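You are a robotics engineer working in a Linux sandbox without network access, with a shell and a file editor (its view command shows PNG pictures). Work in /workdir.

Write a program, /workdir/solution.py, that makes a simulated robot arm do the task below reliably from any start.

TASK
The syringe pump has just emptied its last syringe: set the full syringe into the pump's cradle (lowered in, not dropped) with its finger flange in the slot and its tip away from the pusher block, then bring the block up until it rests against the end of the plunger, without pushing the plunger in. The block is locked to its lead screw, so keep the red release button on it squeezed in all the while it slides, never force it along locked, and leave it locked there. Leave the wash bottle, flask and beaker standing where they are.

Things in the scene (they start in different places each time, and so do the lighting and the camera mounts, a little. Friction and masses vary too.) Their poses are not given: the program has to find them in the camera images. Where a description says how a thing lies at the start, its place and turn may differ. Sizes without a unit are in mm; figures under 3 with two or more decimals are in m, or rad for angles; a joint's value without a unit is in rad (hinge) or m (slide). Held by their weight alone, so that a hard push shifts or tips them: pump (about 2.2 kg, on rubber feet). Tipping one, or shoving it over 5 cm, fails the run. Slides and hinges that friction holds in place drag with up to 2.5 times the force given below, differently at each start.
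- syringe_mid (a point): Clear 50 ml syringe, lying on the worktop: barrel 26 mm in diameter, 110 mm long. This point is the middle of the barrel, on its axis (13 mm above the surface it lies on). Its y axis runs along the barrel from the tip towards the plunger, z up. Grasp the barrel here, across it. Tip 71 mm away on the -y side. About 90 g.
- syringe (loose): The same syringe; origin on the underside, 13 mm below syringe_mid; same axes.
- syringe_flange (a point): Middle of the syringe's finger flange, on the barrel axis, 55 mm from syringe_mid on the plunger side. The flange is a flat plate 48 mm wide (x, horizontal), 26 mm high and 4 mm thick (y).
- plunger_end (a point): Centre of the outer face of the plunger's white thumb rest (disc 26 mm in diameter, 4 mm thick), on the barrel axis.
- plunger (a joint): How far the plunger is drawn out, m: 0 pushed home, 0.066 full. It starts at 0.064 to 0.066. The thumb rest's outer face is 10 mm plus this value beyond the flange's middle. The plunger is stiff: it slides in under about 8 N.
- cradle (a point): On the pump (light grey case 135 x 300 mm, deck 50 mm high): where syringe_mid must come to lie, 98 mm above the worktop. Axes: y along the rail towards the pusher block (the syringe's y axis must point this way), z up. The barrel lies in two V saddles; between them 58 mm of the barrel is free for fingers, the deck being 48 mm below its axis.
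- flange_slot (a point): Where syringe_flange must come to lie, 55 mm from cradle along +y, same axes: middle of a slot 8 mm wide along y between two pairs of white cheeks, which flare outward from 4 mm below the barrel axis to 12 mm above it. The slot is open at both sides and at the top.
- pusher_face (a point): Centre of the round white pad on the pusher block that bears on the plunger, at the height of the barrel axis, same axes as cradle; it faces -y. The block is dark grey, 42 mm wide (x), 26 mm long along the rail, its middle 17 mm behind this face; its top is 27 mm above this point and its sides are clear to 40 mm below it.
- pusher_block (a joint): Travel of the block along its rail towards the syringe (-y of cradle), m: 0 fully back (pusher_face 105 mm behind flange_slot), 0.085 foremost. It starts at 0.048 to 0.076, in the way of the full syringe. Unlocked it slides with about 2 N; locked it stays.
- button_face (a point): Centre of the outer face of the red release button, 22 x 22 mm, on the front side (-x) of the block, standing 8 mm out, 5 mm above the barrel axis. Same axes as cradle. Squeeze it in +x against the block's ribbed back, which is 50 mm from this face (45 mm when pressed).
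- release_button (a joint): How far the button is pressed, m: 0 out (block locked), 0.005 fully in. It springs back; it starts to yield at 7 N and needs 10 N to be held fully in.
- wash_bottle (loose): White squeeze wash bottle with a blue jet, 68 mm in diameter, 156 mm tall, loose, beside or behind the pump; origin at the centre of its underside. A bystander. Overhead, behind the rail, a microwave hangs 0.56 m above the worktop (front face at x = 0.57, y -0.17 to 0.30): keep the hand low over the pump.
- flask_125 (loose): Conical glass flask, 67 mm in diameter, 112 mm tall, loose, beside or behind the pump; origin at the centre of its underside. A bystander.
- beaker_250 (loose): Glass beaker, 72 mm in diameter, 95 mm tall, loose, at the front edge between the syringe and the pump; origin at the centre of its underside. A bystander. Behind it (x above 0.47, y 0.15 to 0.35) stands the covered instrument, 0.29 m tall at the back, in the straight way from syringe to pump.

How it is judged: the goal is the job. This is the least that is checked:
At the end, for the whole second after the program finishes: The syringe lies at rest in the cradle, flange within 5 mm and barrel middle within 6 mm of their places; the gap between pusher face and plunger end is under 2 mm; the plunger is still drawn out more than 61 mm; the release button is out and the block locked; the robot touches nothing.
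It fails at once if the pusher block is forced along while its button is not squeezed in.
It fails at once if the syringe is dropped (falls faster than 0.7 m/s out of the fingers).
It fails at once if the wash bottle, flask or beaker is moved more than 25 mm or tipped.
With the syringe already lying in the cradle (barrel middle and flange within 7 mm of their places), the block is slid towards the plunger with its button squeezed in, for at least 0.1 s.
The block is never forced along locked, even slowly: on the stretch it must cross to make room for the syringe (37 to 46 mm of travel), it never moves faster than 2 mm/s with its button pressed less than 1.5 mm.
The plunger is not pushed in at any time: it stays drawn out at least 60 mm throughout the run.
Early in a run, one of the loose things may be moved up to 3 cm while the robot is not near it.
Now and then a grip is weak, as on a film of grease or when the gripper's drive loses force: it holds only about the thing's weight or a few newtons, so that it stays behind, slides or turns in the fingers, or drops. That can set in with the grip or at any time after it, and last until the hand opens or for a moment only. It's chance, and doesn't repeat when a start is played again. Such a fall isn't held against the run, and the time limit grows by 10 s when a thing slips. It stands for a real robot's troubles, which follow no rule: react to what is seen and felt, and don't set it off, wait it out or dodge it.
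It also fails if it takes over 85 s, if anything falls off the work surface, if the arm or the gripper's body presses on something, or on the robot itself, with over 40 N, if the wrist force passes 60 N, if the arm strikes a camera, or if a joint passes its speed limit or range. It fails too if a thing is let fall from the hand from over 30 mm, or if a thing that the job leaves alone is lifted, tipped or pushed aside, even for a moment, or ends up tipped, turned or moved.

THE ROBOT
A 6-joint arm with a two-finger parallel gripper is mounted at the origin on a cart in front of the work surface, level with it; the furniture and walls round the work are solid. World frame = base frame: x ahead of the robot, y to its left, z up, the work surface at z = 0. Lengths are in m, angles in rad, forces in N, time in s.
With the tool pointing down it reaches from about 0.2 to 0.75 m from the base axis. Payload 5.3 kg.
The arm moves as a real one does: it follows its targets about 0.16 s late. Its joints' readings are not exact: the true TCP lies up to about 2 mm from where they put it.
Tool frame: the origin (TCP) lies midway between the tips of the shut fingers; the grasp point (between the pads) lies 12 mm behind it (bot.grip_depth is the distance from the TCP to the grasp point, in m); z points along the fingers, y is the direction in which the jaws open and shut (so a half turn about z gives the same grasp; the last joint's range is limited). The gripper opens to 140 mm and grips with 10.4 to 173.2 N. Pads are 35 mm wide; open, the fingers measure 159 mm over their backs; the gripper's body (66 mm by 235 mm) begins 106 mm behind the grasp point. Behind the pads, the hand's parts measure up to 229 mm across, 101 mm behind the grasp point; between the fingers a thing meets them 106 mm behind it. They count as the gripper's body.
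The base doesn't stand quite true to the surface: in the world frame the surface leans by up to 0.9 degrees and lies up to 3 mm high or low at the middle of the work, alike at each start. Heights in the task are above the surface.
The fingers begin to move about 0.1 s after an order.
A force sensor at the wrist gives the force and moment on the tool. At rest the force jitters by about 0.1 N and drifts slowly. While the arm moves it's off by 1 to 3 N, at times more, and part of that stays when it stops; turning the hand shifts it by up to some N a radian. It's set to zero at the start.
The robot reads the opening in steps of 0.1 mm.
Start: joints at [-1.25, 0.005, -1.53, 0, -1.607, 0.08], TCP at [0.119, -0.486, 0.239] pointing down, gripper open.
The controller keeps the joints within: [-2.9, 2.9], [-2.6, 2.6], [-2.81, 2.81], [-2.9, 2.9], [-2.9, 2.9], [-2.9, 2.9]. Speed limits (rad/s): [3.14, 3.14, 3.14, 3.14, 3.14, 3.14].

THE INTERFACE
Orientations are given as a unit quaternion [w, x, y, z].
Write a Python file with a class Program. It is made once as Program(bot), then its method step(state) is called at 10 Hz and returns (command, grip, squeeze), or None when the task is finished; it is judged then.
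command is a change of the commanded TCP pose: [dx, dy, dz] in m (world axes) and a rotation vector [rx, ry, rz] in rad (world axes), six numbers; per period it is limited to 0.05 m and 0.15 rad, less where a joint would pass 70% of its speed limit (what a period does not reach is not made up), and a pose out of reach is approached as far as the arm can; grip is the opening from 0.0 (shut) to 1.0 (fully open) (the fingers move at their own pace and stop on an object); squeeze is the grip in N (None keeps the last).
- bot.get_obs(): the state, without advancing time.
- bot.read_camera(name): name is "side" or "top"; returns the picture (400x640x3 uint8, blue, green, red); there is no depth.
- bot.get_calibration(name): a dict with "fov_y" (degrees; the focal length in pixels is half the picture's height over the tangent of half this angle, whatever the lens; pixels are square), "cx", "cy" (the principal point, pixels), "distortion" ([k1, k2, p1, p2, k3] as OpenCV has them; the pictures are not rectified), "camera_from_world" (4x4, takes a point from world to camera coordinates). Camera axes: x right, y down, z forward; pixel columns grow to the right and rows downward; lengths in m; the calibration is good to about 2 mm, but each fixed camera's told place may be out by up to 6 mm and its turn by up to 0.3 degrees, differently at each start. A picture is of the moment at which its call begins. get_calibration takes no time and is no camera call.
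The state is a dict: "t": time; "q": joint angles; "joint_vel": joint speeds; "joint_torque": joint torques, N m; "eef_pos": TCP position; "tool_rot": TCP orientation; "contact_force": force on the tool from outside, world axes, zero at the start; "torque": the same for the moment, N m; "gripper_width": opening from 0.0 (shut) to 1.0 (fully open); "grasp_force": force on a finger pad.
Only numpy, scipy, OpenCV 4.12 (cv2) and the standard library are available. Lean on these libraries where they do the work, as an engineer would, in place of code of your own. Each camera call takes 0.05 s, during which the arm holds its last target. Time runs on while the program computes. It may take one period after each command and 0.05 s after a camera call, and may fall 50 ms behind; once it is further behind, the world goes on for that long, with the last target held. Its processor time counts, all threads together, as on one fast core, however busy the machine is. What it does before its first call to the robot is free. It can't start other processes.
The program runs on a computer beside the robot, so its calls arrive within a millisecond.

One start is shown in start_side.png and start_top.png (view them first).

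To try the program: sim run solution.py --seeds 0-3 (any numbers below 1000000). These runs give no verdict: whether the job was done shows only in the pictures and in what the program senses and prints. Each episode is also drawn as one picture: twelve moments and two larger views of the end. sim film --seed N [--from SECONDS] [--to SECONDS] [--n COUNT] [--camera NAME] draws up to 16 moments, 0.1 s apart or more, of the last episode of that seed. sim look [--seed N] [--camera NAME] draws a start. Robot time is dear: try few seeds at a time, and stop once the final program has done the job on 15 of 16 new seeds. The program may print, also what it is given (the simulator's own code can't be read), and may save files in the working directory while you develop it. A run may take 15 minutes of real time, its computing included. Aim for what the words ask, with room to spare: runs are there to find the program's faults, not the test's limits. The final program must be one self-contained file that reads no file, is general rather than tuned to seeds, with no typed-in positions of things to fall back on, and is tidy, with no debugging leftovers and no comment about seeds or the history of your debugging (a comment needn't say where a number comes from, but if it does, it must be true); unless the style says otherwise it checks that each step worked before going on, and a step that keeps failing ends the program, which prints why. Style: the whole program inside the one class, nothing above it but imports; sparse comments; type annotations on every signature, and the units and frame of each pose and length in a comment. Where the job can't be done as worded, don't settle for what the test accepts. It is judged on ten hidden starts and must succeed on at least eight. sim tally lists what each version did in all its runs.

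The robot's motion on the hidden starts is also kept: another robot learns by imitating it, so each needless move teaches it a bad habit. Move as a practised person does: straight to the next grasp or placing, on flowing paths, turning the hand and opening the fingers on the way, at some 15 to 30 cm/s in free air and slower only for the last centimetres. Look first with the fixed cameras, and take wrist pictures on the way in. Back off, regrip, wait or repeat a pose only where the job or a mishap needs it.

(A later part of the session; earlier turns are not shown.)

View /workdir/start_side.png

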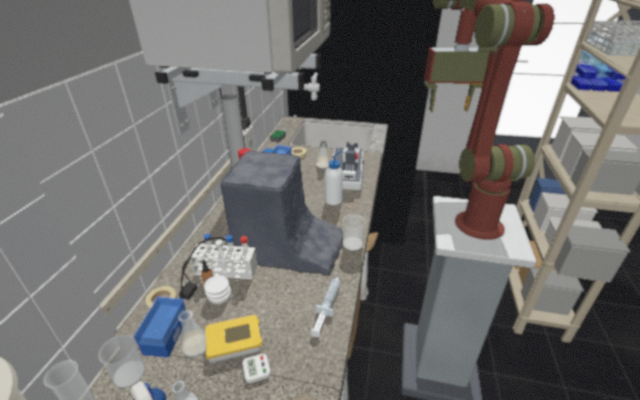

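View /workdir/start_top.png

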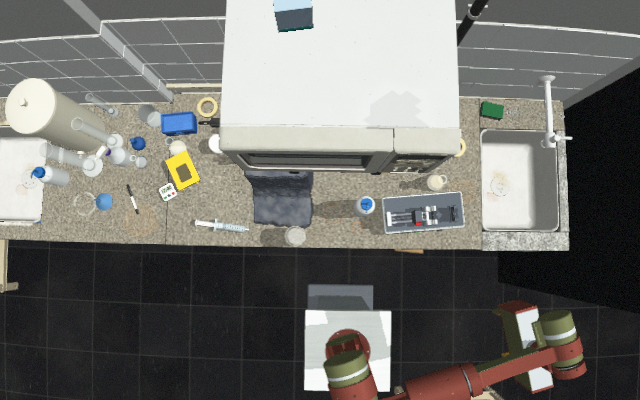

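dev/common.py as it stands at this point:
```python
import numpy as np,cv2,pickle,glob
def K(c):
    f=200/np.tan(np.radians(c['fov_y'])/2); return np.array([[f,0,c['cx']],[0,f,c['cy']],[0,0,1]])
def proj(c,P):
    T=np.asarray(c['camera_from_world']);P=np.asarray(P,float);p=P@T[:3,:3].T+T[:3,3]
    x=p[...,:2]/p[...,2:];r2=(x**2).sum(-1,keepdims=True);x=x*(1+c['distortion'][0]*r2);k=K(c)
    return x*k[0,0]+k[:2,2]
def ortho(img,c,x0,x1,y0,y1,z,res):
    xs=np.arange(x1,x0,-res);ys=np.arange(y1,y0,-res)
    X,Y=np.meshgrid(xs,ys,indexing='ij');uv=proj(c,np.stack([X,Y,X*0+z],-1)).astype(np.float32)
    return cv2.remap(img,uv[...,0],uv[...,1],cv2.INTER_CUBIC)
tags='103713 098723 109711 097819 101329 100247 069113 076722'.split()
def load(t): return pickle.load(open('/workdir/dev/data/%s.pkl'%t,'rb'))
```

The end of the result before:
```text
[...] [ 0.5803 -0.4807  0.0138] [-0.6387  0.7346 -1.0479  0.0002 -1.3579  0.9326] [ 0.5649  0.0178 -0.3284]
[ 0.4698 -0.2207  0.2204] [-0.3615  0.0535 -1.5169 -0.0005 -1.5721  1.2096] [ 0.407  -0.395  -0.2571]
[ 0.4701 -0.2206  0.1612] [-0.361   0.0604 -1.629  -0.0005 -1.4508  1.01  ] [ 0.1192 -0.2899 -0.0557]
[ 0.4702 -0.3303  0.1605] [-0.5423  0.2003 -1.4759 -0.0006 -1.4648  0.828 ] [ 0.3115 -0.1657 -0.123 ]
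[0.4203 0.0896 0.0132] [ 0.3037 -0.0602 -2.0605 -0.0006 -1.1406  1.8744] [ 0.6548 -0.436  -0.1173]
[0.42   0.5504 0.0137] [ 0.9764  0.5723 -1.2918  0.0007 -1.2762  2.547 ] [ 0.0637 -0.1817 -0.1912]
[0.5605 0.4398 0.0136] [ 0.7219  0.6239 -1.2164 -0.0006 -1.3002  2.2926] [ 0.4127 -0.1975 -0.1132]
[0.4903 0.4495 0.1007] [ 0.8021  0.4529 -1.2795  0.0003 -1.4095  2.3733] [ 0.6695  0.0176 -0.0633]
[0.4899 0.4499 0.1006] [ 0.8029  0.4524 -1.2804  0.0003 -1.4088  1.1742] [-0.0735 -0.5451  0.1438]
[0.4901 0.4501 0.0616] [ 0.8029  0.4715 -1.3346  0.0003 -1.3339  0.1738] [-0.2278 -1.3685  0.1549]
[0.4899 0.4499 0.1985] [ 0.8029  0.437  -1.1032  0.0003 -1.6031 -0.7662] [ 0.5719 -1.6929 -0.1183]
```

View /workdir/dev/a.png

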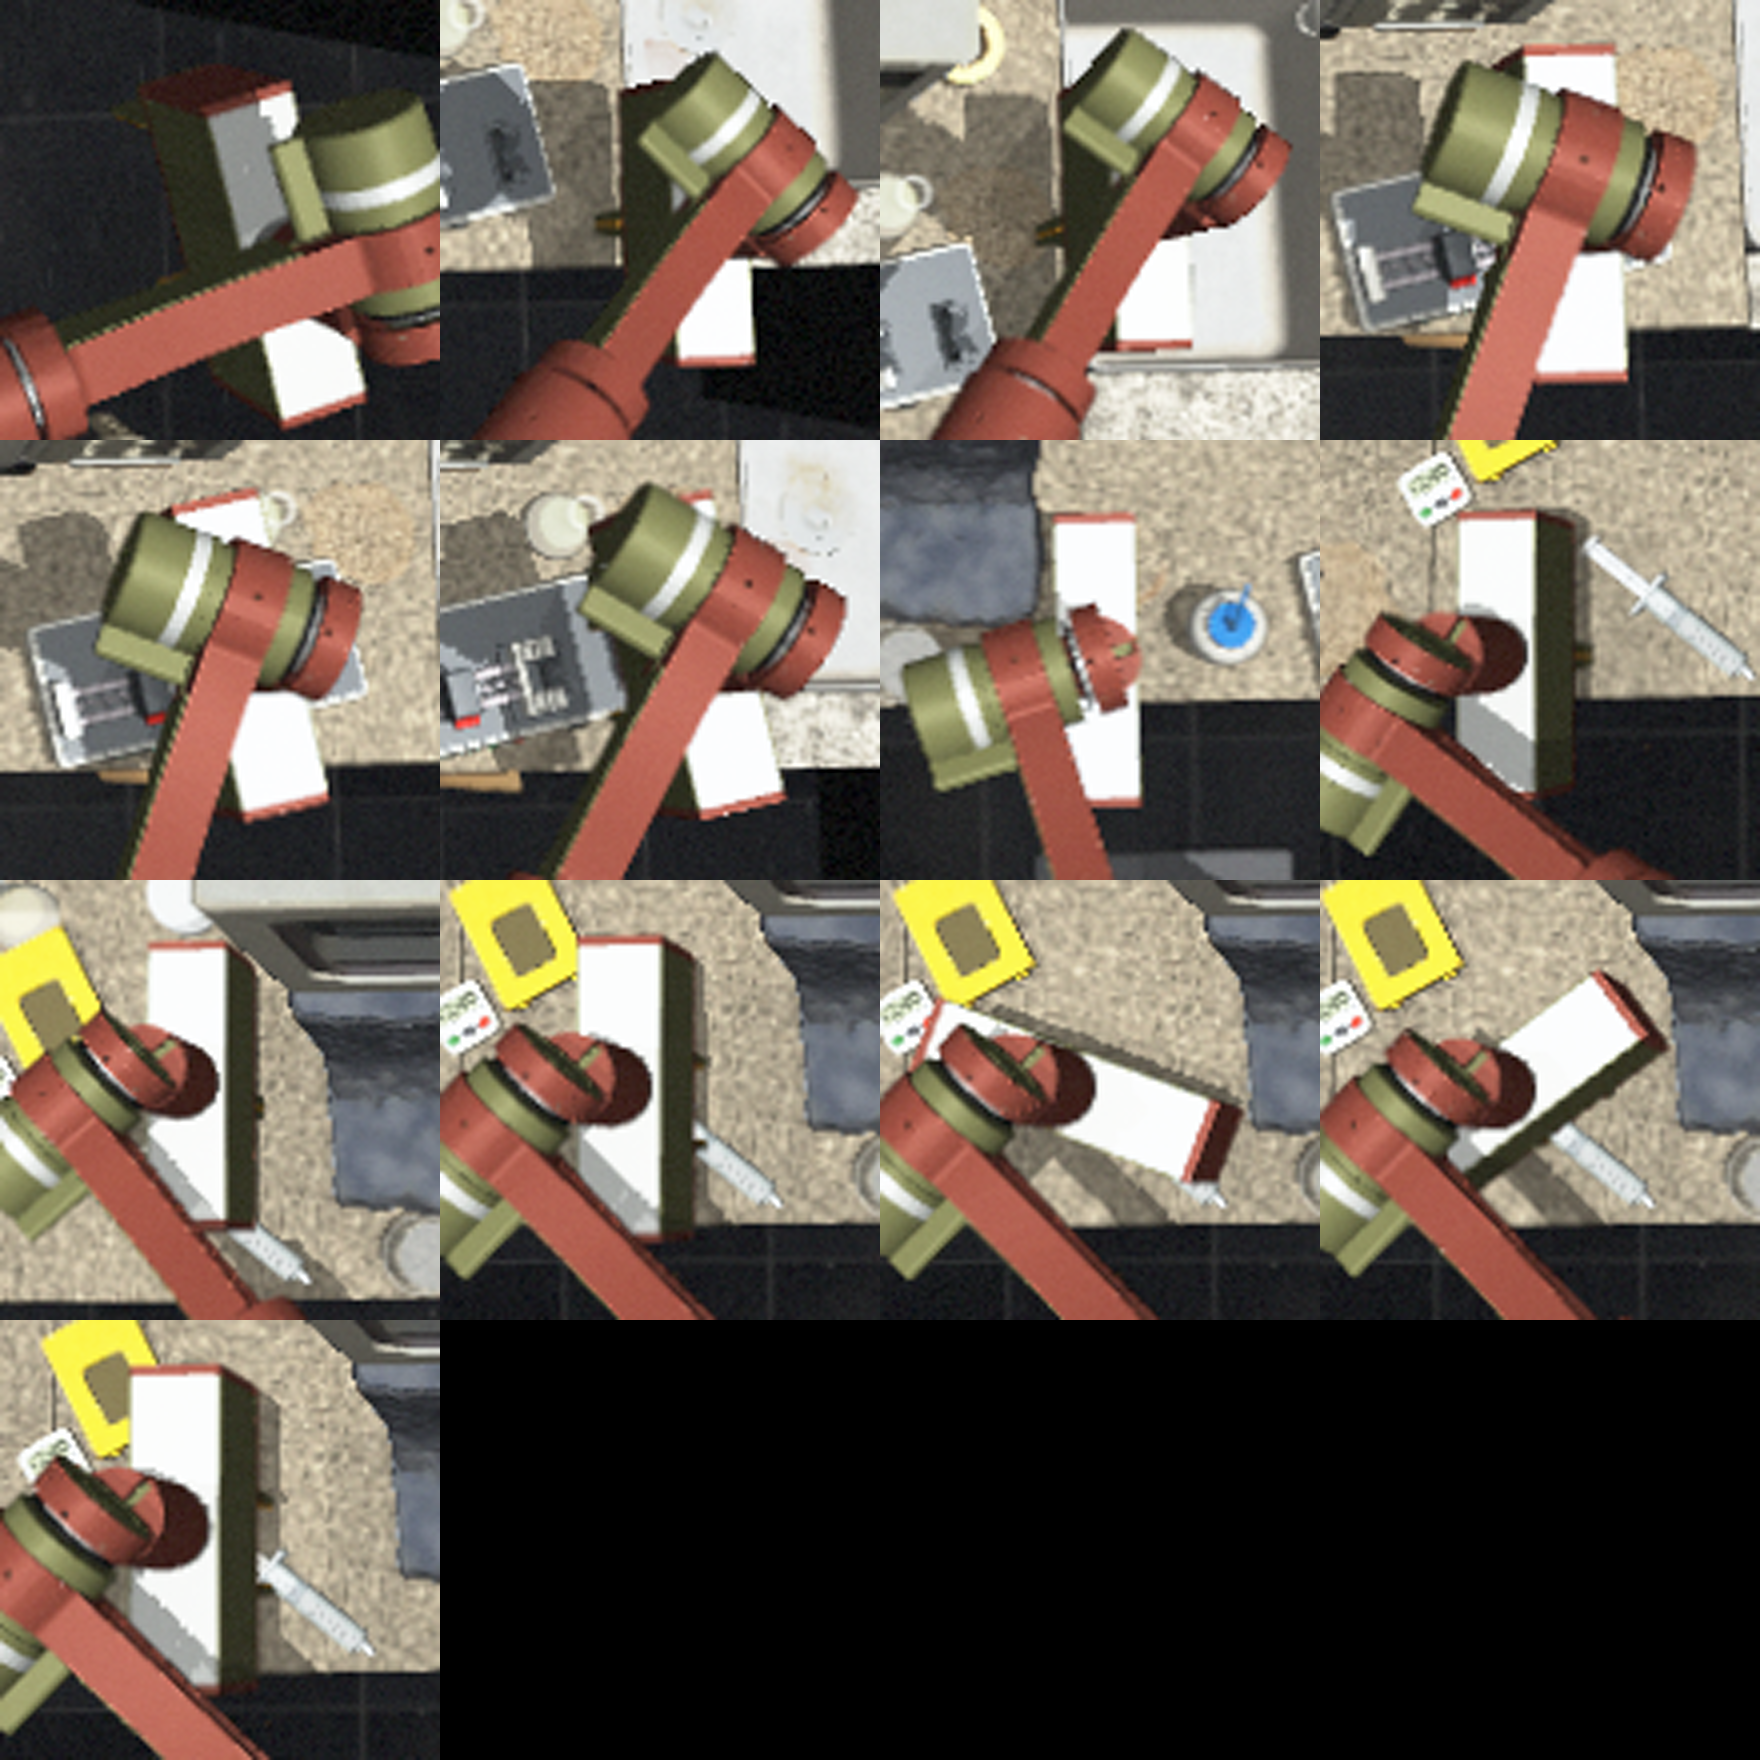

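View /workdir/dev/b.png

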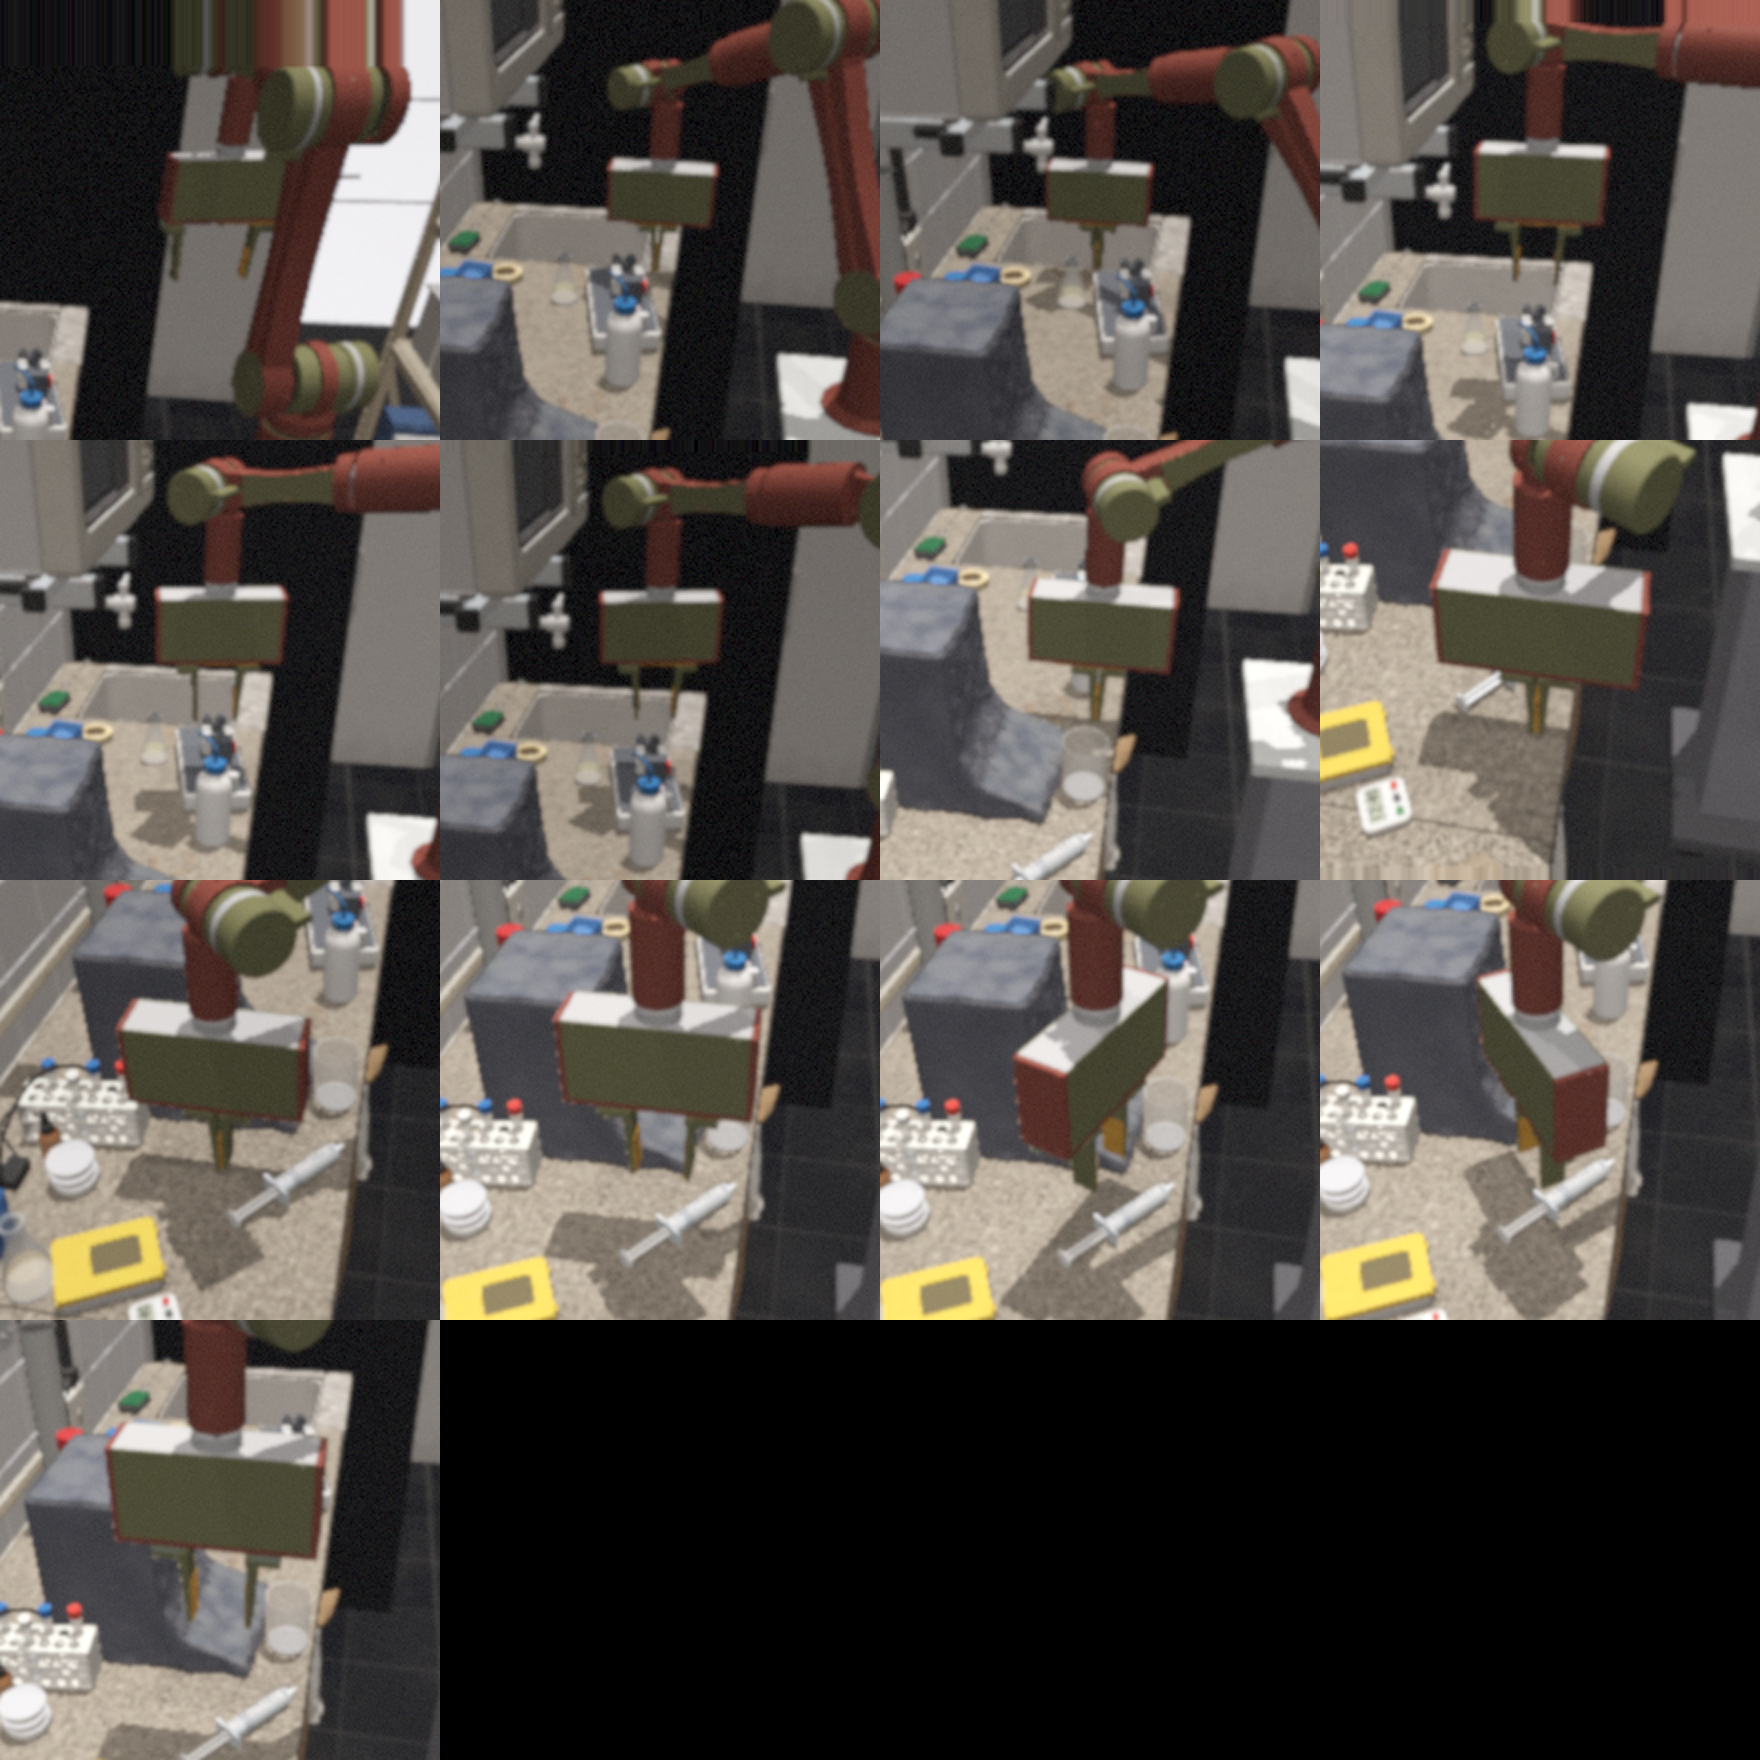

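```bash
cd /workdir/dev; cat > h1.py <<'E'
from common import *
from scipy.spatial.transform import Rotation as R
log,pics,cal=pickle.load(open('ex1.pkl','rb'))
def line(im,c,A,B,s,col):
    p=proj(c,np.linspace(A,B,8));cv2.polylines(im,[np.round(((p+.5)*s-.5)*16).astype(np.int32)],False,col,1,cv2.LINE_AA,4)
out=[]
for k in (3,6,9):
  st,t,s=pics[k];M=R.from_quat(st['tool_rot'],scalar_first=True).as_matrix();row=[]
  for name,im in(('top',t),('side',s)):
    c=cal[name];S=4;im=cv2.resize(im,None,fx=S,fy=S,interpolation=cv2.INTER_CUBIC)
    for h in (.1175,.22):
        P=np.array([[.033,.1175,-h],[.033,-.1175,-h],[-.033,-.1175,-h],[-.033,.1175,-h]])@M.T+st['eef_pos']
        for i in range(4): line(im,c,P[i],P[i-1],S,(255,255,0))
    q=st['q'][0];l=np.array([-np.sin(q),np.cos(q),0]);f=np.array([np.cos(q),np.sin(q),0])
    for h in (.35,.4,.45):
        w=st['eef_pos']+[0,0,h];line(im,c,w-.05*l,w+.13*l,S,(0,255,255));line(im,c,w-.05*f,w+.05*f,S,(0,255,255))
    for z in (.56,.6):line(im,c,[.57,-.17,z],[.57,.3,z],S,(255,0,255))
    line(im,c,[.57,-.17,.56],[.57,-.17,.85],S,(255,0,255));line(im,c,[.57,.3,.56],[.57,.3,.85],S,(255,0,255))
    u,v=proj(c,st['eef_pos']+[0,0,.25])*S
    row.append(cv2.getRectSubPix(im,(1000,700),(u,v)))
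  out.append(np.hstack(row))
cv2.imwrite('a.png',np.vstack(out))
E
python3 h1.py
```

View /workdir/dev/a.png

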